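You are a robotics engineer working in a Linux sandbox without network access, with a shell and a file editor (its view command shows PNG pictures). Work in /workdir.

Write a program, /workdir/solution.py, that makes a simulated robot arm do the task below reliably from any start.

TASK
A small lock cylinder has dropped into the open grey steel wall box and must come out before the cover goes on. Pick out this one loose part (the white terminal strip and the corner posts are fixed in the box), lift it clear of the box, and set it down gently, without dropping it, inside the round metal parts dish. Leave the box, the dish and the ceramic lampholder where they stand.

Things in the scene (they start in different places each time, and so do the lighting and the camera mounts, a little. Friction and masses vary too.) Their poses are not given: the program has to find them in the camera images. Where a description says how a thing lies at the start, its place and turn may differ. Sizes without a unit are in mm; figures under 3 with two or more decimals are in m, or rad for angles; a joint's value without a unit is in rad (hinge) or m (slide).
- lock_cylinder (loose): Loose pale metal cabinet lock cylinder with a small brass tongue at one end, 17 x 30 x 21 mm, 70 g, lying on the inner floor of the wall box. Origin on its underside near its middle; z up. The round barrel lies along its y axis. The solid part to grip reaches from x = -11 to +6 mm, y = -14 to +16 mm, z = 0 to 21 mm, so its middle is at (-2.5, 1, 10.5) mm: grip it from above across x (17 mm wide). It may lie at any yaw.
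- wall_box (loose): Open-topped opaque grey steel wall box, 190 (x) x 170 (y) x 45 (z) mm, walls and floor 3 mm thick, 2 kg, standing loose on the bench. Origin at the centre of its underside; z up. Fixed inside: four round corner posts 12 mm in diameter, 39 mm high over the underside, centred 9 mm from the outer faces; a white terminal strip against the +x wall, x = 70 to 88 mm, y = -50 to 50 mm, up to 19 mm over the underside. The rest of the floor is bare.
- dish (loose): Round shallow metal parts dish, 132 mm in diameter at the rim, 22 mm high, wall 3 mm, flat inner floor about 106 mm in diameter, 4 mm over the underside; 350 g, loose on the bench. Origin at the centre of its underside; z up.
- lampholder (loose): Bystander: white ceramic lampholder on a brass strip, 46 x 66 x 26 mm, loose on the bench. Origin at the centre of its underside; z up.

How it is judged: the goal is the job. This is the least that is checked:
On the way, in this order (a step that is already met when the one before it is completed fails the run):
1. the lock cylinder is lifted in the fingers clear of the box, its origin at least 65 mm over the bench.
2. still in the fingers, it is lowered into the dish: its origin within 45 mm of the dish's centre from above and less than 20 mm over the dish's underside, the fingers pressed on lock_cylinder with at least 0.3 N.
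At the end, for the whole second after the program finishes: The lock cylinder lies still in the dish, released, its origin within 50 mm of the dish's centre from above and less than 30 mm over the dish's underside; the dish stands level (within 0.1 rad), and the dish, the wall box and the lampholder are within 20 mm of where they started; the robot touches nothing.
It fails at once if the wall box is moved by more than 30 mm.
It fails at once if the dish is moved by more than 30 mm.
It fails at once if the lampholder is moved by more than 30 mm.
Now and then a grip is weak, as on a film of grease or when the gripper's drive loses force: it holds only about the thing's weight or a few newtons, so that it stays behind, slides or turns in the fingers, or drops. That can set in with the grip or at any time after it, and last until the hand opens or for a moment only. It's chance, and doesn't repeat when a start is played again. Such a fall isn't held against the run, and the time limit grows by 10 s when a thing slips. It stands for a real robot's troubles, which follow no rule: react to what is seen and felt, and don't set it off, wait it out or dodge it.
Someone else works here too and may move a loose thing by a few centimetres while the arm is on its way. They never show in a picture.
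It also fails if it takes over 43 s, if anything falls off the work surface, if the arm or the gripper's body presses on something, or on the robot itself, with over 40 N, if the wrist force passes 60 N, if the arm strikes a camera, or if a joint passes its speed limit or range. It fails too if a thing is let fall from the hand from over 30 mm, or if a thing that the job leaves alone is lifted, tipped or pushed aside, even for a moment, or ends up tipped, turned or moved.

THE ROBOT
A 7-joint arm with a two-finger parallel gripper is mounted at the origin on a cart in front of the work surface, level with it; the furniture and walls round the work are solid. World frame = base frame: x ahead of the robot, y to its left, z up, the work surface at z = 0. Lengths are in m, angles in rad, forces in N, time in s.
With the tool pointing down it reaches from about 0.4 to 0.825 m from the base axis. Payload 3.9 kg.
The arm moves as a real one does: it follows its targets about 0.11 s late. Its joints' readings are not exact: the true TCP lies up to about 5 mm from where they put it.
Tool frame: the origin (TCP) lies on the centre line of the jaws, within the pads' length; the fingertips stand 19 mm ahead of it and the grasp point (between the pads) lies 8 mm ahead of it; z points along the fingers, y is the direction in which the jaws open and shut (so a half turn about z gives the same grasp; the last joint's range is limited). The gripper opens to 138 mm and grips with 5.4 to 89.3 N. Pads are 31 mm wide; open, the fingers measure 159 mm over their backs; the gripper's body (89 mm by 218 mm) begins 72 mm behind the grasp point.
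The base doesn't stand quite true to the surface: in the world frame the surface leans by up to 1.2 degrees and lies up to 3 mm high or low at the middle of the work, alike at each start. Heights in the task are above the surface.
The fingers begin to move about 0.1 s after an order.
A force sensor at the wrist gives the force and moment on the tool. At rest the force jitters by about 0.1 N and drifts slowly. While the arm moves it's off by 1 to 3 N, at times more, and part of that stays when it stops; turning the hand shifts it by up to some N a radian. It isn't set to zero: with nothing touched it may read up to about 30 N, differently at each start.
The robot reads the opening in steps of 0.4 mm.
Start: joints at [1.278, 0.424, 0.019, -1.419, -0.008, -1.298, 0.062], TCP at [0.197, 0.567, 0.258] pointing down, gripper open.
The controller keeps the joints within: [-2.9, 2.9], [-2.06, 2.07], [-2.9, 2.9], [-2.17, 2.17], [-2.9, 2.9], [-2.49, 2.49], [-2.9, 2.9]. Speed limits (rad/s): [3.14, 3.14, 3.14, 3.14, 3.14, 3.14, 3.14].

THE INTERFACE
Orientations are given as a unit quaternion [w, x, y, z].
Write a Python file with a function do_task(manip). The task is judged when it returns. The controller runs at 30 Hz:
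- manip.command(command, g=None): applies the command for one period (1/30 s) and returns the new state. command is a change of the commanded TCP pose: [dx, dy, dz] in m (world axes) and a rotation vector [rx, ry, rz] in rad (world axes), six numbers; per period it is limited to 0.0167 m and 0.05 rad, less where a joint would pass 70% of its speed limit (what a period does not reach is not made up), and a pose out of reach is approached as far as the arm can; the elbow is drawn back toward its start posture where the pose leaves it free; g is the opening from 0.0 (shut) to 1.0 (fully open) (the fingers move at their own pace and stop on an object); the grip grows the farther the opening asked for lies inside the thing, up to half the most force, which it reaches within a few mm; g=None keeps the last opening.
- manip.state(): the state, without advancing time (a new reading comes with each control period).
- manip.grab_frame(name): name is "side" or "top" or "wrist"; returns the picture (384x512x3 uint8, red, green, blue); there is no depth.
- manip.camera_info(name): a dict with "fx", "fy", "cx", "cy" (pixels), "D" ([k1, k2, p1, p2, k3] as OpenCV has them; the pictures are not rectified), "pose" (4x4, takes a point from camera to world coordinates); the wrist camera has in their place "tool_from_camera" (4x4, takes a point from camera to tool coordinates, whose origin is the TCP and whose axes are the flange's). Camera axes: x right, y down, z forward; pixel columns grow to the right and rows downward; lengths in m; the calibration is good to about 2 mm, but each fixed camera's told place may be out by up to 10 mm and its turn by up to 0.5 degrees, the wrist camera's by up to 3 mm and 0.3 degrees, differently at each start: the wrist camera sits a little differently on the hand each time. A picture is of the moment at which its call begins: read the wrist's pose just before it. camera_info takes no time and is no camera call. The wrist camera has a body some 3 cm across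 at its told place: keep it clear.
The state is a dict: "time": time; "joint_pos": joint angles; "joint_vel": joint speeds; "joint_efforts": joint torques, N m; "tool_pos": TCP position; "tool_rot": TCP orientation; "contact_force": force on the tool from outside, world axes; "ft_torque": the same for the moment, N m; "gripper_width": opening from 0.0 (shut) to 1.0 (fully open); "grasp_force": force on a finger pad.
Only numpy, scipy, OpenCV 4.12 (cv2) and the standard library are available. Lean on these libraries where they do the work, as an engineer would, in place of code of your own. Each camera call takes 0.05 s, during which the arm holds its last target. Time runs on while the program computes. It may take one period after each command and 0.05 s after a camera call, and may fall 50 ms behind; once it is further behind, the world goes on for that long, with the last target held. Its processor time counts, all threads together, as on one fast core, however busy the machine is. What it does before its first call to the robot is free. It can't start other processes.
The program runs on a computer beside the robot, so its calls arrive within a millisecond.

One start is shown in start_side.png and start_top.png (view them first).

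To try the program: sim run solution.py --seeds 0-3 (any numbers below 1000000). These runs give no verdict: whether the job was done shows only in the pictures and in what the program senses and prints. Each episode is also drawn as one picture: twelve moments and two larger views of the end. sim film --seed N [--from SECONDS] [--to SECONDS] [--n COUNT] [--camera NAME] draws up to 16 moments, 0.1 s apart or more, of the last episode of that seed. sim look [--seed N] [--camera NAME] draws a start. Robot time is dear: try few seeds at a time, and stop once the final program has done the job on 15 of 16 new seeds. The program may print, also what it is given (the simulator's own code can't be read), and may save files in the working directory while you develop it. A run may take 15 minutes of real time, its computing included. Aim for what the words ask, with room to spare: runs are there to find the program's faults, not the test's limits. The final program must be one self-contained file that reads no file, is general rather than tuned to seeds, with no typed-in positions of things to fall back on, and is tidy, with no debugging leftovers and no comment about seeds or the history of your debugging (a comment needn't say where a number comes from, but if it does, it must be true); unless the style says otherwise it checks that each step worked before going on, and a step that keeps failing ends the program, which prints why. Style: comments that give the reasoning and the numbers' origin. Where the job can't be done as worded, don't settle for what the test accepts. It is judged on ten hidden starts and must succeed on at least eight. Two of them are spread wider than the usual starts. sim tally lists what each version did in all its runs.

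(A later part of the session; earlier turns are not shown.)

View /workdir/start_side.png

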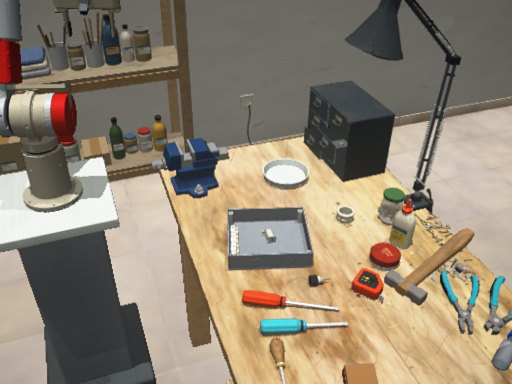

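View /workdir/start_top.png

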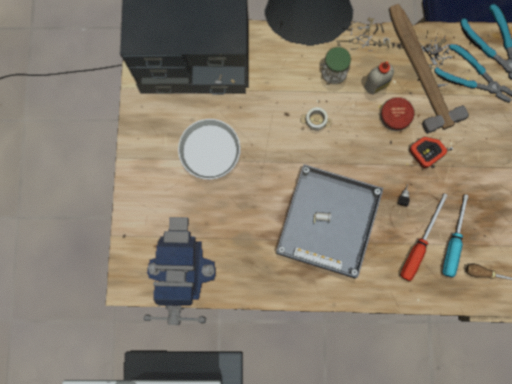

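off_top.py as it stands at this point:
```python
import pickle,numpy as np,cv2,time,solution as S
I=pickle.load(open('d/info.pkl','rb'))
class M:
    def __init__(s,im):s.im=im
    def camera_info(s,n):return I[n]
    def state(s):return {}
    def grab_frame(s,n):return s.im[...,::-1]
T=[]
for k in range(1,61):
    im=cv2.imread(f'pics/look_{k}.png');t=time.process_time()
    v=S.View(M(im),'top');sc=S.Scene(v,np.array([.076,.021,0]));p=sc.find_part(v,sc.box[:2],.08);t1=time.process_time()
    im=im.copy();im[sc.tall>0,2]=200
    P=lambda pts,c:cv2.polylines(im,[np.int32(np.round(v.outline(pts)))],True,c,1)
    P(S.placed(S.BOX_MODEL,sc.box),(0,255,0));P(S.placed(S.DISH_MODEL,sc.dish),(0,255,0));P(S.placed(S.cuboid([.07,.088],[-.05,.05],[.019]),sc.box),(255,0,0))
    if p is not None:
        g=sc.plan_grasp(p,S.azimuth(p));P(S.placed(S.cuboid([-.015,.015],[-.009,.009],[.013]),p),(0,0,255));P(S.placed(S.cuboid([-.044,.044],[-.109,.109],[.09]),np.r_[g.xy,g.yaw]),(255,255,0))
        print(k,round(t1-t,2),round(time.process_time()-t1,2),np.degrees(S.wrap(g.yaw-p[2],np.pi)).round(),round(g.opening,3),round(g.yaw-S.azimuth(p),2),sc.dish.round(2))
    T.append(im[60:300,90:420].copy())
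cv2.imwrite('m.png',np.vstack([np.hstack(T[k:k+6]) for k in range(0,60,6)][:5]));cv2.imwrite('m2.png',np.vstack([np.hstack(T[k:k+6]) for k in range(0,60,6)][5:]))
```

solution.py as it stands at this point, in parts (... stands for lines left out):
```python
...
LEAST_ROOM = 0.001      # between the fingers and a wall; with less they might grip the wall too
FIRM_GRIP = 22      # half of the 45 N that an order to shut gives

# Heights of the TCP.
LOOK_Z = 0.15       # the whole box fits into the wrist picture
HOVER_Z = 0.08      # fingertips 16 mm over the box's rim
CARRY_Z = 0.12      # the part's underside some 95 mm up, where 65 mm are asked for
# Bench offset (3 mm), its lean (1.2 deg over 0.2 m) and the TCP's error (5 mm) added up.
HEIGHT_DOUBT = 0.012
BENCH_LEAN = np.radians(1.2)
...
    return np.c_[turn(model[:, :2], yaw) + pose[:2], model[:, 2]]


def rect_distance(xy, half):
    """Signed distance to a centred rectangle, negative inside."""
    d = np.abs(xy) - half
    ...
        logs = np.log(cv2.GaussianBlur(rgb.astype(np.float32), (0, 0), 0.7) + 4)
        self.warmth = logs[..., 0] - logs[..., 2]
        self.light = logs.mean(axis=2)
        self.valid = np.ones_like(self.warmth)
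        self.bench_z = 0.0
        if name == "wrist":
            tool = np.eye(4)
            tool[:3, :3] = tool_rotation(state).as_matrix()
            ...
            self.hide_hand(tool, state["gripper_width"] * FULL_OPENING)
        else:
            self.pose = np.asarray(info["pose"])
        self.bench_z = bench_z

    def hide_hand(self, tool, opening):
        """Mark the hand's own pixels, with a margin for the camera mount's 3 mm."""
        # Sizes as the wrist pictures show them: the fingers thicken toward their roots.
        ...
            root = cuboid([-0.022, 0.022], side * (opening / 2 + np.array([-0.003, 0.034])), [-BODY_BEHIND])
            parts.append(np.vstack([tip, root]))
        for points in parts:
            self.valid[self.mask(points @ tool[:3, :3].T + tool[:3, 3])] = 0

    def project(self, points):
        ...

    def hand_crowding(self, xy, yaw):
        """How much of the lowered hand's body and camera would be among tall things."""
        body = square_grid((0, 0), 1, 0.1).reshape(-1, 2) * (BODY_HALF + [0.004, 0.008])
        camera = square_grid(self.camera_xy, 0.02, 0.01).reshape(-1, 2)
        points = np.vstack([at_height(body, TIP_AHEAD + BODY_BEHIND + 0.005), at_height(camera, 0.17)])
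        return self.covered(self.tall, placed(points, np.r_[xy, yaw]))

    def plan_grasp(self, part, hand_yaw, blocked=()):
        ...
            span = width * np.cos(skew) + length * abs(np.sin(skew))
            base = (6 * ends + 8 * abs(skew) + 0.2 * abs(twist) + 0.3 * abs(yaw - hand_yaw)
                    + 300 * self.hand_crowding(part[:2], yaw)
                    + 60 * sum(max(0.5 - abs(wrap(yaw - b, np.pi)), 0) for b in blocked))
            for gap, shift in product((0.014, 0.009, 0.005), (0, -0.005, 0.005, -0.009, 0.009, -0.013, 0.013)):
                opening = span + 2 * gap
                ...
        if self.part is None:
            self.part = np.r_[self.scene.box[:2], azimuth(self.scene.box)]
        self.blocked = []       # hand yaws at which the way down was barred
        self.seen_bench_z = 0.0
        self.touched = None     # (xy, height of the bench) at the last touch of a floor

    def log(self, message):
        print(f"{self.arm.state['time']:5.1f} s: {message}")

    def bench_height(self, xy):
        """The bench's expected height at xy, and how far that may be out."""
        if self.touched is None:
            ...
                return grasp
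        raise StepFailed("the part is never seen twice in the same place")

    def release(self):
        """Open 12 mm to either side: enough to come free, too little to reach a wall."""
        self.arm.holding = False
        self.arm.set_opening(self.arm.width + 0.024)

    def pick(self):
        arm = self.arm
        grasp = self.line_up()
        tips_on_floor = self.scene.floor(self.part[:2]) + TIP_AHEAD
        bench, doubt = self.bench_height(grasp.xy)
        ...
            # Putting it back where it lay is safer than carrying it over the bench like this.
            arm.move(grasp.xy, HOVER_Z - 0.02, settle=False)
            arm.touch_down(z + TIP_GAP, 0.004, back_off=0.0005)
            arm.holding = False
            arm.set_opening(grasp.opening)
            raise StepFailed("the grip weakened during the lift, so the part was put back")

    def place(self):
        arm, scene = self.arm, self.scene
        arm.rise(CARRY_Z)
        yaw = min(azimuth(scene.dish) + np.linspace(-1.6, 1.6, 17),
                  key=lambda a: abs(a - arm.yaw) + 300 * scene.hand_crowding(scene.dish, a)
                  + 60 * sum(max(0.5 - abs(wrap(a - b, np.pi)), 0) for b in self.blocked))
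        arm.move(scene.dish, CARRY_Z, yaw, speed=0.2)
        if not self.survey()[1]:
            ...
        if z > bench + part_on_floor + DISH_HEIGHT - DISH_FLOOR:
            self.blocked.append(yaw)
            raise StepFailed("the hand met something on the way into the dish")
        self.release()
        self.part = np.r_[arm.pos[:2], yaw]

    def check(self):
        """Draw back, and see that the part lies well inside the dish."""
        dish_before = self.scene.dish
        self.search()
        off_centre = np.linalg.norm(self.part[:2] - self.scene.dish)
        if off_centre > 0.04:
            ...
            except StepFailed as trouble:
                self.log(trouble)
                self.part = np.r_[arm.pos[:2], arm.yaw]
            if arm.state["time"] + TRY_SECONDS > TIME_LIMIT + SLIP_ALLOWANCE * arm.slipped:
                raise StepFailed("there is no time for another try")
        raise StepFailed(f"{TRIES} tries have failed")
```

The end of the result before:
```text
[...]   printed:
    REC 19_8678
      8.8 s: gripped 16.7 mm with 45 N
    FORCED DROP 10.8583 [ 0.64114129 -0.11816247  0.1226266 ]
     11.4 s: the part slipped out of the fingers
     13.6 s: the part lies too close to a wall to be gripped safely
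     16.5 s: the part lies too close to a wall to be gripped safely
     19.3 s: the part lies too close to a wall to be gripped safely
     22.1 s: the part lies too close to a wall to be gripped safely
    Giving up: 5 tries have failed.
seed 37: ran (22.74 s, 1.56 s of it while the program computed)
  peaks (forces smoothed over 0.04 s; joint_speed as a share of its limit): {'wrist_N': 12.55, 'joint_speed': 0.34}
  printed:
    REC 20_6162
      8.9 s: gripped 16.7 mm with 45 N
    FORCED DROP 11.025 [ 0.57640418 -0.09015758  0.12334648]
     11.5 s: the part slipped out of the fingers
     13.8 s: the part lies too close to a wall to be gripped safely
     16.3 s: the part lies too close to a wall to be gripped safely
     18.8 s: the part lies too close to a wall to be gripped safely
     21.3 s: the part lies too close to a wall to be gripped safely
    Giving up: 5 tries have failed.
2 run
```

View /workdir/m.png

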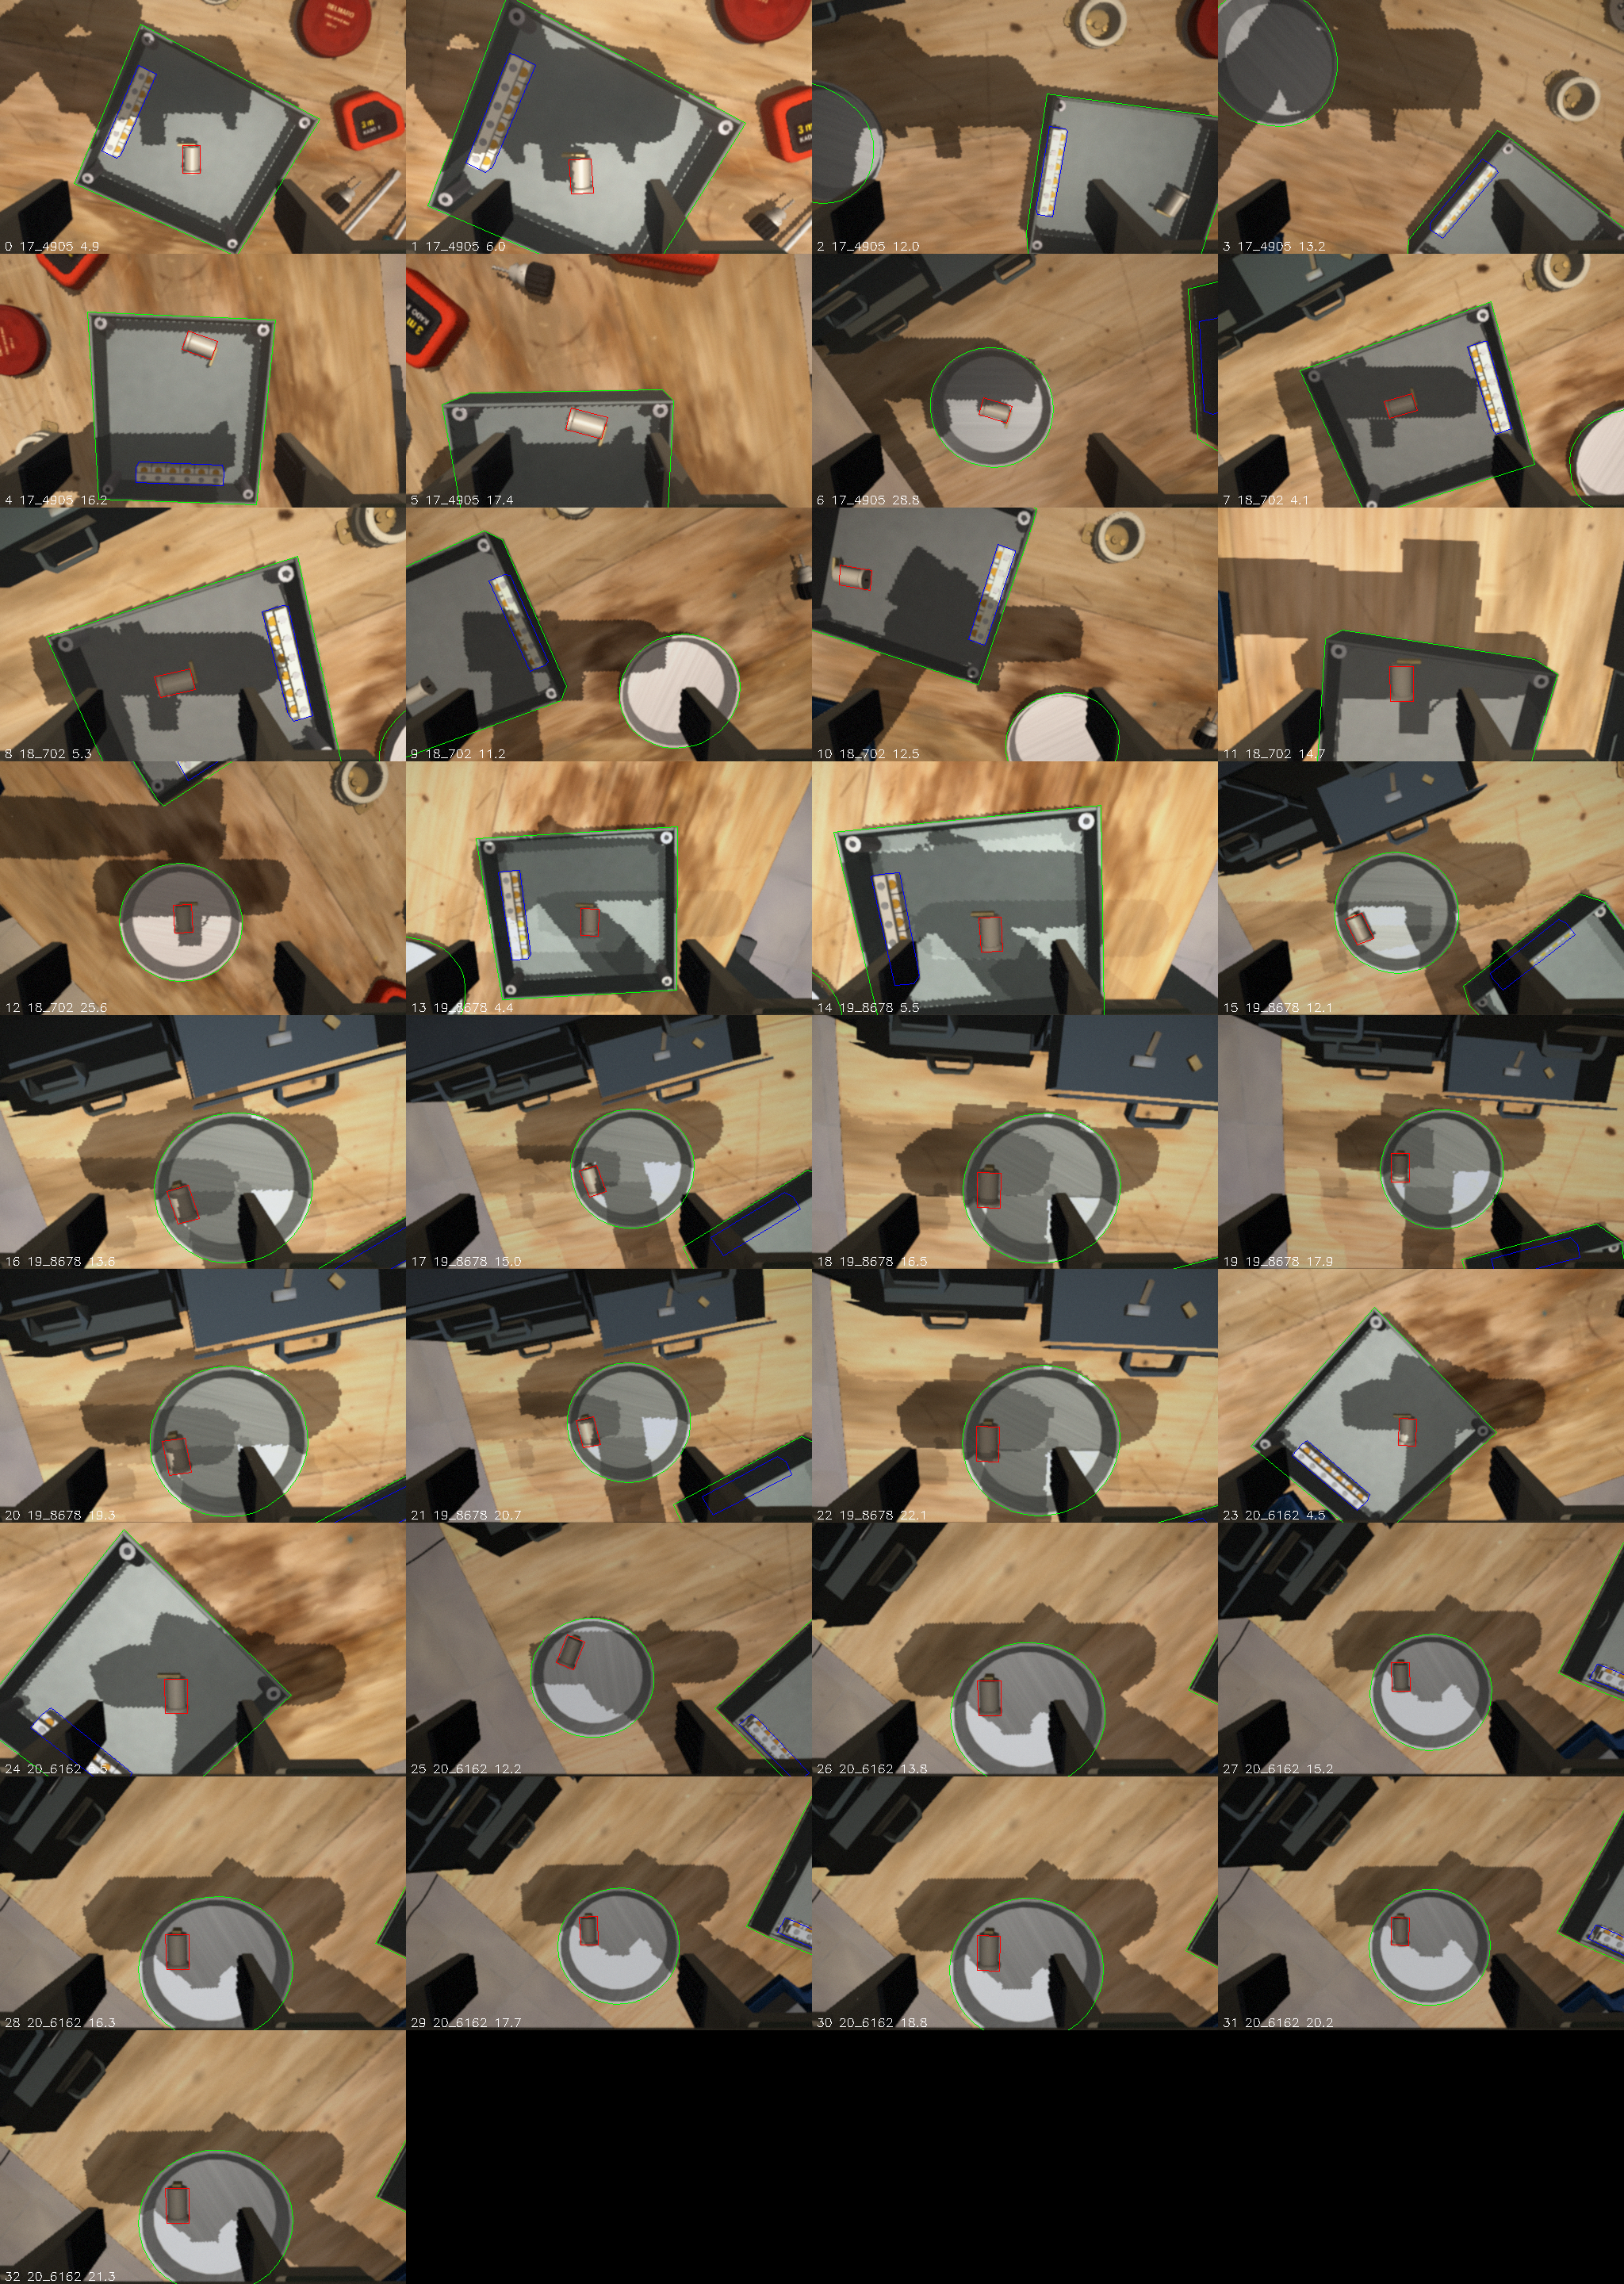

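```bash
cd /workdir; python3 - <<'E'
s=open('solution.py').read()
def between(a,b,new):
    global s
    i=s.index(a);j=s.index(b,i) if b else len(s);s=s[:i]+new+s[j:]
def rep(a,b):
    global s
    assert s.count(a)==1,(a,s.count(a));s=s.replace(a,b)
rep('''        self.valid = np.ones_like(self.warmth)
        self.bench_z = 0.0
''','''        self.valid = np.ones_like(self.warmth)
        self.bench_z = bench_z
''')
rep('''["pose"])
        self.bench_z = bench_z
''','''["pose"])
''')
rep("self.mask(points @ tool[:3, :3].T + tool[:3, 3])]","self.mask(points @ tool[:3, :3].T + tool[:3, 3] - [0, 0, self.bench_z])]")
between("        body = square_grid","        return self.covered(self.tall",'''        half = BODY_HALF + [0.004, 0.008]       # with a margin; the corners are rounded
        body = square_grid((0, 0), 1, 0.1).reshape(-1, 2) * half
        body = body[rect_distance(body, half - 0.03) < 0.031]
        camera = square_grid(self.camera_xy, 0.01, 0.01).reshape(-1, 2)
        points = np.vstack([at_height(body, TIP_AHEAD + BODY_BEHIND + 0.005), at_height(camera, CAMERA_LOW_Z)])
''')
rep("RATE = 30\n","CAMERA_LOW_Z = 0.17     # the wrist camera's underside when the fingertips are on a floor\nRATE = 30\n")
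rep("CAMERA_LOW_Z = 0.17     # the wrist camera's underside when the fingertips are on a floor\n","")
rep("# Bench offset (3 mm)","CAMERA_LOW_Z = 0.17     # the wrist camera's underside when the fingertips are on a floor\n# Bench offset (3 mm)")
rep("# Heights of the TCP.","# Heights: the first three are the TCP's.")
rep('''def rect_distance''','''def nearness(yaw, others):
    """How close a hand yaw is to any of some others; 0 beyond half a radian."""
    return sum(max(1 - 2 * abs(wrap(yaw - other, np.pi)), 0) for other in others)


def rect_distance''')
rep("+ 60 * sum(max(0.5 - abs(wrap(yaw - b, np.pi)), 0) for b in blocked))","+ 30 * nearness(yaw, blocked))")
rep("+ 60 * sum(max(0.5 - abs(wrap(a - b, np.pi)), 0) for b in self.blocked))","+ 30 * nearness(a, self.blocked))")
rep('''        dish_before = self.scene.dish
''','''        if self.time_left() < 4:
            self.arm.rise(HOVER_Z)
            self.log("the part is set down; there is no time to look at it")
            return
        dish_before = self.scene.dish
''')
rep('''    def bench_height(self''','''    def time_left(self):
        return TIME_LIMIT + SLIP_ALLOWANCE * self.arm.slipped - self.arm.state["time"]

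    def bench_height(self''')
rep('''arm.state["time"] + TRY_SECONDS > TIME_LIMIT + SLIP_ALLOWANCE * arm.slipped''','''self.time_left() < TRY_SECONDS''')
rep('''    def release(self):
        """Open 12 mm to either side: enough to come free, too little to reach a wall."""
        self.arm.holding = False
        self.arm.set_opening(self.arm.width + 0.024)

''','')
rep('''        self.release()
''','''        arm.holding = False
        arm.set_opening(arm.width + 0.024)      # enough to come free, too little to reach the wall
''')
rep('''    def pick(self):
''','''    def pick(self):
        """Feel for the floor beside the part, grip it and lift it clear of the box."""
''')
rep('''    def place(self):
''','''    def place(self):
        """Carry the part over the dish, lower it until it touches, and let go."""
''')
rep("        self.seen_bench_z = 0.0\n","        self.seen_bench_z = 0.0     # the bench's height as the wrist camera sees it\n")
open('solution.py','w').write(s)
E
for s in $(seq 62 121); do sim look --seed $s --camera top >/dev/null; done; python3 off_top.py | awk '$4!="0.0" && $4!="-0.0"'; sed 's/range(1,61)/range(62,122)/' off_top.py > off_top2.py; python3 off_top2.py | awk '$4!="0.0" && $4!="-0.0"'; python3 -c "
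import cv2,numpy as np
cv2.imwrite('m.png',cv2.resize(np.vstack([cv2.imread('m.png'),cv2.imread('m2.png')]),None,fx=.8,fy=.8,interpolation=cv2.INTER_AREA))"; cat solution.py
```

View /workdir/m.png

```text
29 0.12 0.03 -90.0 0.061 0.08 [ 0.4  -0.36]
30 0.11 0.04 -15.0 0.056 0.76 [ 0.49 -0.44]
34 0.11 0.03 -90.0 0.061 -0.27 [ 0.51 -0.46]
56 0.08 0.03 -15.0 0.046 1.05 [ 0.57 -0.38]
105 0.08 0.04 15.0 0.056 -0.41 [ 0.49 -0.46]
121 0.11 0.03 -15.0 0.056 1.25 [ 0.4  -0.37]
"""Pick the lock cylinder out of the wall box and set it down in the parts dish.

The top camera finds things roughly, the wrist camera finds them exactly just before
the hand goes down, and heights are found by touch. Units: m, rad, N, s.
"""
from collections import namedtuple
from itertools import product

import cv2
import numpy as np
from scipy.optimize import least_squares
from scipy.spatial.transform import Rotation

# Sizes from the task description.
BOX_HALF = np.array([0.095, 0.085])
BOX_HEIGHT, BOX_WALL = 0.045, 0.003
POST_XY, POST_RADIUS = BOX_HALF - 0.009, 0.006
STRIP_X, STRIP_HALF, STRIP_HEIGHT = 0.079, np.array([0.009, 0.050]), 0.019
DISH_RADIUS, DISH_FLOOR_RADIUS, DISH_HEIGHT, DISH_FLOOR = 0.066, 0.053, 0.022, 0.004
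PART_LENGTH, PART_WIDTH, PART_HEIGHT = 0.030, 0.017, 0.021
PART_AXIS_Z = BOX_WALL + PART_HEIGHT / 2
FULL_OPENING, PAD_WIDTH, FINGER_THICKNESS = 0.138, 0.031, 0.0105
TIP_AHEAD, BODY_BEHIND = 0.019, 0.064       # along the tool axis, from the TCP
BODY_HALF = np.array([0.0445, 0.109])
RATE = 30
TIME_LIMIT, SLIP_ALLOWANCE = 43, 10

TRIES, TRY_SECONDS = 5, 11      # one more pick and place takes at least that long
LEAST_ROOM = 0.001      # between the fingers and a wall; with less they might grip the wall too
FIRM_GRIP = 22      # half of the 45 N that an order to shut gives

# Heights: the first three are the TCP's.
LOOK_Z = 0.15       # the whole box fits into the wrist picture
HOVER_Z = 0.08      # fingertips 16 mm over the box's rim
CARRY_Z = 0.12      # the part's underside some 95 mm up, where 65 mm are asked for
CAMERA_LOW_Z = 0.17     # the wrist camera's underside when the fingertips are on a floor
# Bench offset (3 mm), its lean (1.2 deg over 0.2 m) and the TCP's error (5 mm) added up.
HEIGHT_DOUBT = 0.012
BENCH_LEAN = np.radians(1.2)
TIP_GAP = 0.003     # fingertips over the floor while gripping; the barrel's axis is 10.5 mm up

Grasp = namedtuple("Grasp", "xy yaw opening room")


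class StepFailed(Exception):
    """A step did not work; the message says why."""


def wrap(angle, period=2 * np.pi):
    return (angle + period / 2) % period - period / 2


def turn(xy, yaw):
    c, s = np.cos(yaw), np.sin(yaw)
    return np.asarray(xy) @ np.array([[c, s], [-s, c]])


def azimuth(xy):
    return np.arctan2(xy[1], xy[0])


def grid(xs, ys):
    return np.stack(np.meshgrid(xs, ys), axis=-1)


def at_height(xy, z):
    xy = np.asarray(xy, float)
    return np.concatenate([xy, np.full(xy.shape[:-1] + (1,), z)], axis=-1)


def ring(radius, z):
    a = np.linspace(0, 2 * np.pi, 36, endpoint=False)
    return at_height(radius * np.c_[np.cos(a), np.sin(a)], z)


def cuboid(xs, ys, zs):
    return np.array(list(product(xs, ys, zs)))


def placed(model, pose):
    """Model points in the world, for a pose (x, y) or (x, y, yaw) on the bench."""
    yaw = pose[2] if len(pose) > 2 else 0.0
    return np.c_[turn(model[:, :2], yaw) + pose[:2], model[:, 2]]


def nearness(yaw, others):
    """How close a hand yaw is to any of some others; 0 beyond half a radian."""
    return sum(max(1 - 2 * abs(wrap(yaw - other, np.pi)), 0) for other in others)


def rect_distance(xy, half):
    """Signed distance to a centred rectangle, negative inside."""
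    d = np.abs(xy) - half
    return np.linalg.norm(np.maximum(d, 0), axis=-1) + np.minimum(d.max(axis=-1), 0)


BOX_MODEL = cuboid(*np.outer(BOX_HALF, [-1, 1]), [0, BOX_HEIGHT])
BOX_OPENING = cuboid(*np.outer(BOX_HALF - BOX_WALL, [-1, 1]), [BOX_HEIGHT])
STRIP_MODEL = cuboid(*np.outer(STRIP_HALF, [-1, 1]), [BOX_WALL, STRIP_HEIGHT]) + [STRIP_X, 0, 0]
DISH_MODEL = np.vstack([ring(DISH_RADIUS, DISH_HEIGHT), ring(DISH_FLOOR_RADIUS + 0.003, 0)])


# ------------------------------------------------------------------ seeing

class View:
    """One picture with its camera's pose.

    Its main cue is 'warmth', log(red / blue), which shadows hardly change: the steel
    box and dish are cool, the part is warmer, and the wooden bench warmer still.
    Heights of points are counted from the bench, which lies at bench_z in the world.
    """

    def __init__(self, manip, name, bench_z=0.0):
        info, state = manip.camera_info(name), manip.state()
        rgb = manip.grab_frame(name)
        self.K = np.array([[info["fx"], 0, info["cx"]], [0, info["fy"], info["cy"]], [0, 0, 1]])
        self.D = np.asarray(info["D"], float)
        logs = np.log(cv2.GaussianBlur(rgb.astype(np.float32), (0, 0), 0.7) + 4)
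        self.warmth = logs[..., 0] - logs[..., 2]
        self.light = logs.mean(axis=2)
        self.valid = np.ones_like(self.warmth)
        self.bench_z = bench_z
        if name == "wrist":
            tool = np.eye(4)
            tool[:3, :3] = tool_rotation(state).as_matrix()
            tool[:3, 3] = state["tool_pos"]
            self.pose = tool @ info["tool_from_camera"]
            self.hide_hand(tool, state["gripper_width"] * FULL_OPENING)
        else:
            self.pose = np.asarray(info["pose"])

    def hide_hand(self, tool, opening):
        """Mark the hand's own pixels, with a margin for the camera mount's 3 mm."""
        # Sizes as the wrist pictures show them: the fingers thicken toward their roots.
        parts = [cuboid([-0.02, 0.021], [-0.11, 0.11], [-BODY_BEHIND])]
        for side in (-1, 1):
            tip = cuboid([-0.019, 0.019], side * (opening / 2 + np.array([-0.003, 0.014])), [TIP_AHEAD])
            root = cuboid([-0.022, 0.022], side * (opening / 2 + np.array([-0.003, 0.034])), [-BODY_BEHIND])
            parts.append(np.vstack([tip, root]))
        for points in parts:
            self.valid[self.mask(points @ tool[:3, :3].T + tool[:3, 3] - [0, 0, self.bench_z])] = 0

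    def project(self, points):
        cam = (points + [0, 0, self.bench_z] - self.pose[:3, 3]) @ self.pose[:3, :3]
        xy = cam[..., :2] / cam[..., 2:]
        # The lenses have only radial distortion; it is capped far outside the picture.
        r2 = np.minimum((xy ** 2).sum(axis=-1, keepdims=True), 1.5)
        xy = xy * (1 + r2 * (self.D[0] + r2 * (self.D[1] + r2 * self.D[4])))
        return (xy * self.K.diagonal()[:2] + self.K[:2, 2]).astype(np.float32)

    def outline(self, points):
        return cv2.convexHull(self.project(points))[:, 0]

    def mask(self, points, grow=0):
        """The silhouette of a convex body, grown (or shrunk) by some pixels."""
        hull = np.int32(np.round(self.outline(points)))
        mask = cv2.fillConvexPoly(np.zeros(self.warmth.shape, np.uint8), hull, 1)
        kernel = np.ones((2 * abs(grow) + 1,) * 2, np.uint8)
        return (cv2.dilate if grow > 0 else cv2.erode)(mask, kernel) > 0

    def plan(self, xy, z):
        """Warmth, light and validity resampled on a grid of world points at height z."""
        uv = self.project(at_height(xy, z))
        warmth, light, valid = (sample(image, uv) for image in (self.warmth, self.light, self.valid))
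        return warmth, light, valid > 0.99


def sample(image, uv):
    return cv2.remap(image, uv.astype(np.float32), None, cv2.INTER_LINEAR)


def tool_rotation(state):
    return Rotation.from_quat(state["tool_rot"], scalar_first=True)


def square_grid(centre, half, step):
    n = round(half / step)
    steps = np.arange(-n, n + 1) * step
    return grid(centre[0] + steps, centre[1] + steps)


def fit_outline(view, model, pose):
    """Fit the silhouette of a convex steel thing to the steps from cool to warm near it.

    Returns the share of the outline that lies on such steps, the pose, and how much higher
    than view.bench_z the thing stands, which the silhouette's size tells.
    """
    def sides(p):
        corners = view.outline(placed(model, p[1:]) + [0, 0, p[0]]).astype(float)
        along = np.roll(corners, -1, axis=0) - corners
        length = np.linalg.norm(along, axis=1)
        return corners, along, length, np.c_[along[:, 1], -along[:, 0]] / length[:, None]

    def misses(p, points):
        corners, _, _, normal = sides(p)
        pixels = (points @ normal.T - (corners * normal).sum(axis=1)).max(axis=1)
        return np.r_[pixels, (p - start) / scale]       # holds what the seen edges leave open

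    count = 160
    p = start = np.r_[0.0, pose]
    scale = np.array([0.005, 0.005, 0.005, 0.05])[:len(p)]
    for reach in (12, 4):       # pixels searched on either side of the outline
        corners, along, length, normal = sides(p)
        ends = np.cumsum(length)
        s = (np.arange(count) + 0.5) * ends[-1] / count
        i = np.searchsorted(ends, s)
        base = corners[i] + along[i] * (1 - (ends[i] - s) / length[i])[:, None]
        rays = base[:, None] + np.arange(-reach, reach + 1)[None, :, None] * normal[i, None]
        warmth, valid = sample(view.warmth, rays), sample(view.valid, rays) > 0.99
        rise = (warmth[:, 2:] - warmth[:, :-2]) * valid.all(axis=1, keepdims=True)
        found = rise.max(axis=1) > 0.06
        if found.sum() < count / 4:
            return 0.0, pose, 0.0
        points = rays[np.arange(count), rise.argmax(axis=1) + 1][found]
        # The offset from 1 gives the difference quotients a step well over float32 noise.
        fit = least_squares(lambda d: misses(p + d - 1, points), np.ones(len(p)),
                            loss="soft_l1", diff_step=1e-4, x_scale="jac", max_nfev=20)
        p = p + fit.x - 1
    return np.sum(np.abs(fit.fun[:len(points)]) < 2) / count, p[1:], p[0]


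def locate(view, model, rough, known):
    """The exact pose of a steel thing, or None if too little of it is seen; corrects view.bench_z.

    The known pose stands unless the rough new one explains clearly more of the outline.
    """
    share, pose, lift = fit_outline(view, model, rough)
    if known is not None:
        unmoved = fit_outline(view, model, known)
        if unmoved[0] > share - 0.08:
            share, pose, lift = unmoved
    # The height is only checked from close by: from afar, sizes say little about it.
    if share < 1 / 3 or (known is not None and abs(view.bench_z + lift) > 2 * HEIGHT_DOUBT):
        return None
    if known is not None:
        view.bench_z += lift
    return pose


def find_steel(view, centre, reach, distance, size, yaws, z):
    """Rough (x, y, yaw) of the outline that is coolest inside compared with outside.

    distance gives the signed distance to the outline, size bounds its radius.
    """
    step, band = 0.004, 0.014
    local = square_grid((0, 0), size + band, step)
    xy = square_grid(centre, reach + size + band, step)
    warmth, _, valid = view.plan(xy, z)
    if not valid.any():
        raise StepFailed("the place to be searched is out of the picture")
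    # Clipping keeps strongly coloured tools from outweighing steel on wood.
    wood = np.percentile(warmth[valid], 65)
    warmth = (np.clip(warmth - wood, -0.3, 0) + 0.15) * valid
    best = (-np.inf, None)
    for yaw in yaws:
        d = distance(turn(local, -yaw))
        inner, outer = (-band < d) & (d < 0), (0 < d) & (d < band)
        template = np.float32(outer / outer.sum() - inner / inner.sum())
        _, score, _, (col, row) = cv2.minMaxLoc(cv2.matchTemplate(np.float32(warmth), template, cv2.TM_CCORR))
        if score > best[0]:
            best = score, np.r_[xy[row + len(local) // 2, col + len(local) // 2], yaw]
    return best[1]


def find_box(view, centre, reach, yaws, known=None):
    """The box's (x, y, yaw), or None if too little of its outline is seen."""
    rough = find_steel(view, centre, reach, lambda p: rect_distance(p, BOX_HALF + 0.003),
                       np.linalg.norm(BOX_HALF), yaws, BOX_HEIGHT / 2)
    return locate(view, BOX_MODEL, rough, known)


def find_dish(view, centre, reach, known=None):
    """The dish's (x, y), or None if too little of its outline is seen."""
    rough = find_steel(view, centre, reach, lambda p: np.linalg.norm(p, axis=-1) - DISH_RADIUS,
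                       DISH_RADIUS, [0.0], DISH_HEIGHT)
    return locate(view, DISH_MODEL, rough[:2], known)


def face_strip(view, box):
    """The box's pose, turned by half a turn if need be so that +x is at the white strip."""
    strip = grid(STRIP_X + np.linspace(-0.006, 0.006, 5), np.linspace(-0.045, 0.045, 30))
    ends = [view.plan(turn(strip, box[2] + flip) + box[:2], STRIP_HEIGHT) for flip in (0, np.pi)]
    # Its row of brass screws makes the warmth vary, in light and in shadow.
    marks = [light.mean() + 10 * warmth.std() for warmth, light, _ in ends]
    return box + [0, 0, np.pi * np.argmax(marks)]


def match_barrel(view, cue, allowed, centre, reach):
    """Best match of the barrel's shape in a cue picture: (score, (x, y, axis direction)).

    The cue runs from 0 (background) to 1 (barrel); the score is a normalised correlation.
    allowed tells for bench points whether the part's middle can be there.
    """
    def search(centre, reach, step, yaws):
        local = square_grid((0, 0), 0.024, step)
        xy = square_grid(centre, reach + 0.024, step)
        inner = xy[len(local) // 2:-(len(local) // 2), len(local) // 2:-(len(local) // 2)]
        plan = sample(cue, view.project(at_height(xy, PART_AXIS_Z)))
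        possible, results = allowed(inner), []
        for yaw in yaws:
            d = rect_distance(turn(local, -yaw), np.array([PART_LENGTH + 0.001, PART_WIDTH + 0.001]) / 2)
            window = np.float32(np.clip((0.006 - d) / step + 0.5, 0, 1))
            window /= window.sum()
            shape = np.float32(np.clip(0.5 - d / step, 0, 1))
            shape -= (shape * window).sum()
            shape /= np.sqrt((shape ** 2 * window).sum())
            mean, square, overlap = (cv2.matchTemplate(image, kernel, cv2.TM_CCORR) for image, kernel in
                                     ((plan, window), (plan ** 2, window), (plan, shape * window)))
            # The added variance keeps faint patterns, such as wood grain, from scoring.
            score = possible * overlap / np.sqrt(np.maximum(square - mean ** 2, 0) + 0.04)
            peak = np.unravel_index(score.argmax(), score.shape)
            results.append((score[peak], *inner[peak], yaw))
        score, *pose = max(results)
        return score, np.array(pose)

    _, rough = search(centre, reach, 0.002, np.radians(range(0, 180, 15)))
    return search(rough[:2], 0.004, 0.001, rough[2] + np.radians(range(-12, 13, 2)))


def edge_step(view, pose):
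    """How much warmer the barrel's long sides are just inside than just outside."""
    along = np.linspace(-0.4, 0.4, 12) * PART_LENGTH
    inside, outside = (view.plan(turn(grid(along, [-half, half]), pose[2]) + pose[:2], PART_AXIS_Z)[0]
                       for half in (PART_WIDTH / 2 - 0.002, PART_WIDTH / 2 + 0.002))
    return np.median(inside - outside)


class Scene:
    """Where the box, the dish and the other things on the bench are believed to be."""
< truncated lines 336-469 >
...     + 300 * self.hand_crowding(part[:2], yaw)
                    + 30 * nearness(yaw, blocked))
            for gap, shift in product((0.014, 0.009, 0.005), (0, -0.005, 0.005, -0.009, 0.009, -0.013, 0.013)):
                opening = span + 2 * gap
                xy = part[:2] + turn([shift, 0], yaw)
                half = [PAD_WIDTH / 2, opening / 2 + FINGER_THICKNESS]
                hand = turn(square_grid((0, 0), 1, 0.125).reshape(-1, 2) * half, yaw) + xy
                room = self.clearance(hand).min()
                cost = (base + 200 * (0.014 - gap) + 200 * abs(shift)
                        + (500 * max(0.007 - room, 0)) ** 2 + 1000 * (room < LEAST_ROOM)
                        + 20 * self.covered(self.others, at_height(hand, 0.02)))
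                options.append((cost, Grasp(xy, yaw, opening, room)))
        return min(options, key=lambda option: option[0])[1]


# ------------------------------------------------------------------ moving

class Arm:
    """Smooth, watched moves with the tool pointing down."""

    def __init__(self, manip):
        self.manip = manip
        self.state = manip.state()
        self.opening = FULL_OPENING
        self.holding = self.slipped = False
        self.target = self.pos
        self.rotation = tool_rotation(self.state)

    @property
    def pos(self):
        return np.array(self.state["tool_pos"])

    @property
    def yaw(self):
        """The hand's commanded yaw, counted from the radial direction as the last joint does."""
        radial = azimuth(self.target)
        return radial + wrap(azimuth(self.rotation.apply([1, 0, 0])) - radial)

    @property
    def width(self):
        return self.state["gripper_width"] * FULL_OPENING

    @property
    def force(self):
        return np.array(self.state["contact_force"])

    def step(self, target=None, rotation=None):
        target = self.target if target is None else target
        rotation = self.rotation if rotation is None else rotation
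        command = np.r_[target - self.target, (rotation * self.rotation.inv()).as_rotvec()]
        self.state = self.manip.command(command, self.opening / FULL_OPENING)
        self.target, self.rotation = target, rotation
        if self.holding and self.width < PART_WIDTH - 0.006:
            self.holding, self.slipped = False, True
            raise StepFailed("the part slipped out of the fingers")

    def wait(self, seconds):
        for _ in range(round(seconds * RATE)):
            self.step()

    def resync(self):
        """Count moves from the measured pose. At rest the arm converges on its command."""
        self.target, self.rotation = self.pos, tool_rotation(self.state)

    def move(self, xy, z, yaw=None, speed=0.25, settle=True):
        """Swing round the base to a pose, so that the path never cuts in toward the cart."""
        def polar(p):
            return np.array([np.hypot(p[0], p[1]), azimuth(p), p[2]])

        start, end = polar(self.target), polar([*xy, z])
        start_yaw = self.yaw
        swing = 0.0 if yaw is None else end[1] + wrap(yaw - end[1]) - start_yaw
        lean = (Rotation.from_euler("xz", [np.pi, start_yaw]).inv() * self.rotation).as_rotvec()
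        length = np.linalg.norm((end - start) * [1, max(start[0], end[0]), 1])
        # A cosine ramp peaks at pi/2 times its mean speed; turns may peak at 1.5 rad/s.
        seconds = max(length / speed, abs(swing) / 0.85, 2 * np.sqrt(length), 0.15)
        rest = self.force
        for phase in np.linspace(0, np.pi, int(seconds * RATE) + 2)[1:]:
            u = (1 - np.cos(phase)) / 2
            r, a, height = start + u * (end - start)
            self.step(np.array([r * np.cos(a), r * np.sin(a), height]),
                      Rotation.from_euler("xz", [np.pi, start_yaw + u * swing])
                      * Rotation.from_rotvec((1 - u) * lean))
            if np.linalg.norm(self.force - rest) > 20:
                self.step(self.pos)
                raise StepFailed("the hand ran into something")
        if settle:
            self.wait(0.3)      # about three times the arm's lag

    def rise(self, z):
        """Go straight up to z, if below it."""
        if self.target[2] > z - 0.012:
            return
        # Joint friction pulls a brisk start some 10 mm aside, so the first 10 mm are slow.
        for _ in range(8):
            self.step(self.target + [0, 0, 0.04 / RATE])
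        self.move(self.target[:2], z, settle=False)

    def touch_down(self, expected_z, doubt, back_off):
        """Go down until something is felt, ease off again, and return the TCP's height there."""
        forces, speed, threshold = [self.force[2]] * 12, 0.0, 6.0
        # The sensor's offset wanders in motion, so compare two readings with the recent past.
        while min(forces[-2:]) - np.median(forces[-12:-3]) < threshold:
            to_go = self.target[2] - expected_z - doubt
            if self.target[2] < expected_z - doubt - 0.012:
                raise StepFailed("no floor was felt under the hand")
            # Creep, and feel more finely, where contact is due: the arm runs on for 0.11 s.
            speed = min(speed + 0.01, np.clip(5 * to_go, 0.018, 0.06))
            threshold = 3.0 if to_go < 0.005 else 5.0
            self.step(self.target - [0, 0, speed / RATE])
            forces.append(self.force[2])
        z, free = self.pos[2], np.median(forces[-12:-3])
        # Joint friction keeps the hand pressed down until the command is some 10 mm higher.
        self.step(np.r_[self.target[:2], z + 0.003])
        while self.force[2] > free + 1 and self.pos[2] < z + 0.0005 and self.target[2] < z + 0.014:
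            self.step(self.target + [0, 0, 0.001])
        self.step(np.r_[self.target[:2], z + back_off])
        self.wait(0.15)
        return z

    def set_opening(self, opening):
        """Order an opening and wait until the fingers have stopped."""
        self.opening = opening
        widths = []
        while len(widths) < 2 * RATE and (len(widths) < 8 or np.ptp(widths[-4:]) > 0.0005):
            self.step()
            widths.append(self.width)


# ------------------------------------------------------------------ the job

class Job:
    def __init__(self, manip):
        self.manip = manip
        self.arm = Arm(manip)
        top = View(manip, "top")
        self.scene = Scene(top, np.asarray(manip.camera_info("wrist")["tool_from_camera"])[:3, 3])
        # The top camera only aims the first look; failing that, the box's middle will do.
        self.part = self.scene.find_part(top, self.scene.box[:2], 0.08)
        if self.part is None:
            self.part = np.r_[self.scene.box[:2], azimuth(self.scene.box)]
        self.blocked = []       # hand yaws at which the way down was barred
        self.seen_bench_z = 0.0     # the bench's height as the wrist camera sees it
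        self.touched = None     # (xy, height of the bench) at the last touch of a floor

    def log(self, message):
        print(f"{self.arm.state['time']:5.1f} s: {message}")

    def time_left(self):
        return TIME_LIMIT + SLIP_ALLOWANCE * self.arm.slipped - self.arm.state["time"]

    def bench_height(self, xy):
        """The bench's expected height at xy, and how far that may be out."""
        if self.touched is None:
            return 0.0, HEIGHT_DOUBT
        where, height = self.touched
        return height, 0.004 + BENCH_LEAN * np.linalg.norm(xy - where)

    def survey(self):
        """Take a wrist picture and update box and dish; returns it and whether the dish was seen."""
        view = View(self.manip, "wrist", self.seen_bench_z)
        dish_seen = self.scene.update(view, self.arm.pos[:2])
        self.seen_bench_z = view.bench_z
        return view, dish_seen

    def look(self, reach):
        """True if the part is seen within reach of the spot below the hand."""
        view, _ = self.survey()
        part = self.scene.find_part(view, self.arm.pos[:2], reach)
        if part is not None:
            self.part = part
        return part is not None

    def approach(self):
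        """Swing in from the start, over the vice and inside the lamp's shade."""
        inward = min(1, 0.55 / np.linalg.norm(self.part[:2]))
        yaw = self.scene.plan_grasp(self.part, azimuth(self.part)).yaw
        self.arm.move(self.part[:2] * inward, LOOK_Z + 0.03, yaw, speed=0.3, settle=False)

    def search(self):
        """Look down where the part was last, then wherever else it may have rolled."""
        arm, scene, last = self.arm, self.scene, self.part[:2]
        arm.rise(CARRY_Z)
        arm.opening = FULL_OPENING      # only up here: wide open, the fingers would jam in the dish
        places = sorted([scene.box[:2], scene.dish, (scene.box[:2] + scene.dish) / 2],
                        key=lambda xy: np.linalg.norm(xy - last))
        # Each new yaw moves the camera, which then sees behind other walls.
        for xy, yaw in zip([last] + places, [None, 0.7, -1.2, -0.3]):
            arm.move(xy, LOOK_Z, yaw if yaw is None else azimuth(xy) + yaw)
            if self.look(0.18):
                return
        raise StepFailed("the part is not to be seen")

    def line_up(self):
        """Hover over the part until it is seen where the hand was sent: it may be moved meanwhile."""
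        arm, scene = self.arm, self.scene
        for _ in range(3):
            aimed_at = self.part
            grasp = scene.plan_grasp(aimed_at, arm.yaw, self.blocked)
            arm.opening = 0.09      # the fingers stay out of the camera's way
            if scene.hand_crowding(grasp.xy, arm.yaw) > 0:
                arm.move(grasp.xy, LOOK_Z, grasp.yaw, settle=False)
            arm.move(grasp.xy, HOVER_Z, grasp.yaw)
            if not self.look(0.06):
                self.search()
            elif (np.linalg.norm(self.part[:2] - aimed_at[:2]) < 0.008
                    and abs(wrap(self.part[2] - aimed_at[2], np.pi)) < 0.2):
                grasp = scene.plan_grasp(self.part, arm.yaw, self.blocked)
                if grasp.room < LEAST_ROOM:
                    raise StepFailed("the part lies too close to a wall to be gripped safely")
                arm.wait(0.1)
                arm.resync()
                arm.opening = grasp.opening
                arm.move(grasp.xy, HOVER_Z, grasp.yaw, settle=False)
                return grasp
        raise StepFailed("the part is never seen twice in the same place")

    def pick(self):
        """Feel for the floor beside the part, grip it and lift it clear of the box."""
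        arm = self.arm
        grasp = self.line_up()
        tips_on_floor = self.scene.floor(self.part[:2]) + TIP_AHEAD
        bench, doubt = self.bench_height(grasp.xy)
        z = arm.touch_down(bench + tips_on_floor, doubt, back_off=TIP_GAP)
        if z > bench + tips_on_floor + doubt:
            self.blocked.append(grasp.yaw)
            raise StepFailed("the hand met something on the way down")
        self.touched, self.blocked = (grasp.xy, z - tips_on_floor), []
        arm.set_opening(0.0)
        if arm.state["grasp_force"] < FIRM_GRIP:
            self.log("the grip is weak; gripping afresh")
            arm.set_opening(grasp.opening)
            arm.set_opening(0.0)
        self.log(f"gripped {arm.width * 1000:.1f} mm with {arm.state['grasp_force']:.0f} N")
        if not PART_WIDTH - 0.003 < arm.width < PART_LENGTH + 0.008:
            arm.set_opening(grasp.opening)
            raise StepFailed("the fingers did not close on the part")
        arm.holding = True
        arm.rise(CARRY_Z)
        if arm.state["grasp_force"] < FIRM_GRIP:
            # Putting it back where it lay is safer than carrying it over the bench like this.
            arm.move(grasp.xy, HOVER_Z - 0.02, settle=False)
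            arm.touch_down(z + TIP_GAP, 0.004, back_off=0.0005)
            arm.holding = False
            arm.set_opening(grasp.opening)
            raise StepFailed("the grip weakened during the lift, so the part was put back")

    def place(self):
        """Carry the part over the dish, lower it until it touches, and let go."""
        arm, scene = self.arm, self.scene
        arm.rise(CARRY_Z)
        yaw = min(azimuth(scene.dish) + np.linspace(-1.6, 1.6, 17),
                  key=lambda a: abs(a - arm.yaw) + 300 * scene.hand_crowding(scene.dish, a)
                  + 30 * nearness(a, self.blocked))
        arm.move(scene.dish, CARRY_Z, yaw, speed=0.2)
        if not self.survey()[1]:
            arm.move(scene.dish, LOOK_Z, azimuth(scene.dish))
            if not self.survey()[1]:
                raise StepFailed("the dish is not to be seen")
            arm.move(scene.dish, CARRY_Z, yaw)
        # The dish may be moved meanwhile, so it is looked at again from lower down.
        arm.move(scene.dish, HOVER_Z, yaw)
        self.survey()
        arm.move(scene.dish, HOVER_Z - 0.01, yaw, settle=False)
        part_on_floor = DISH_FLOOR + TIP_AHEAD + TIP_GAP
        bench, doubt = self.bench_height(scene.dish)
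        z = arm.touch_down(bench + part_on_floor, doubt, back_off=0.0005)
        # A part that has slid down in the fingers lands early, but not by the rim's height.
        if z > bench + part_on_floor + DISH_HEIGHT - DISH_FLOOR:
            self.blocked.append(yaw)
            raise StepFailed("the hand met something on the way into the dish")
        arm.holding = False
        arm.set_opening(arm.width + 0.024)      # enough to come free, too little to reach the wall
        self.part = np.r_[arm.pos[:2], yaw]

    def check(self):
        """Draw back, and see that the part lies well inside the dish."""
        if self.time_left() < 4:
            self.arm.rise(HOVER_Z)
            self.log("the part is set down; there is no time to look at it")
            return
        dish_before = self.scene.dish
        self.search()
        off_centre = np.linalg.norm(self.part[:2] - self.scene.dish)
        if off_centre > 0.04:
            raise StepFailed("the part does not lie well inside the dish")
        self.log(f"the part lies in the dish, {off_centre * 1000:.0f} mm from its centre; "
                 f"the dish is seen {np.linalg.norm(self.scene.dish - dish_before) * 1000:.0f} mm "
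                 "from where it was before the set-down")

    def run(self):
        arm = self.arm
        self.approach()
        for _ in range(TRIES):
            try:
                if not arm.holding:
                    self.search()
                    self.pick()
                self.place()
                self.check()
                return
            except StepFailed as trouble:
                self.log(trouble)
                self.part = np.r_[arm.pos[:2], arm.yaw]
            if self.time_left() < TRY_SECONDS:
                raise StepFailed("there is no time for another try")
        raise StepFailed(f"{TRIES} tries have failed")


def do_task(manip):
    try:
        Job(manip).run()
    except StepFailed as trouble:
        print(f"Giving up: {trouble}.")
```

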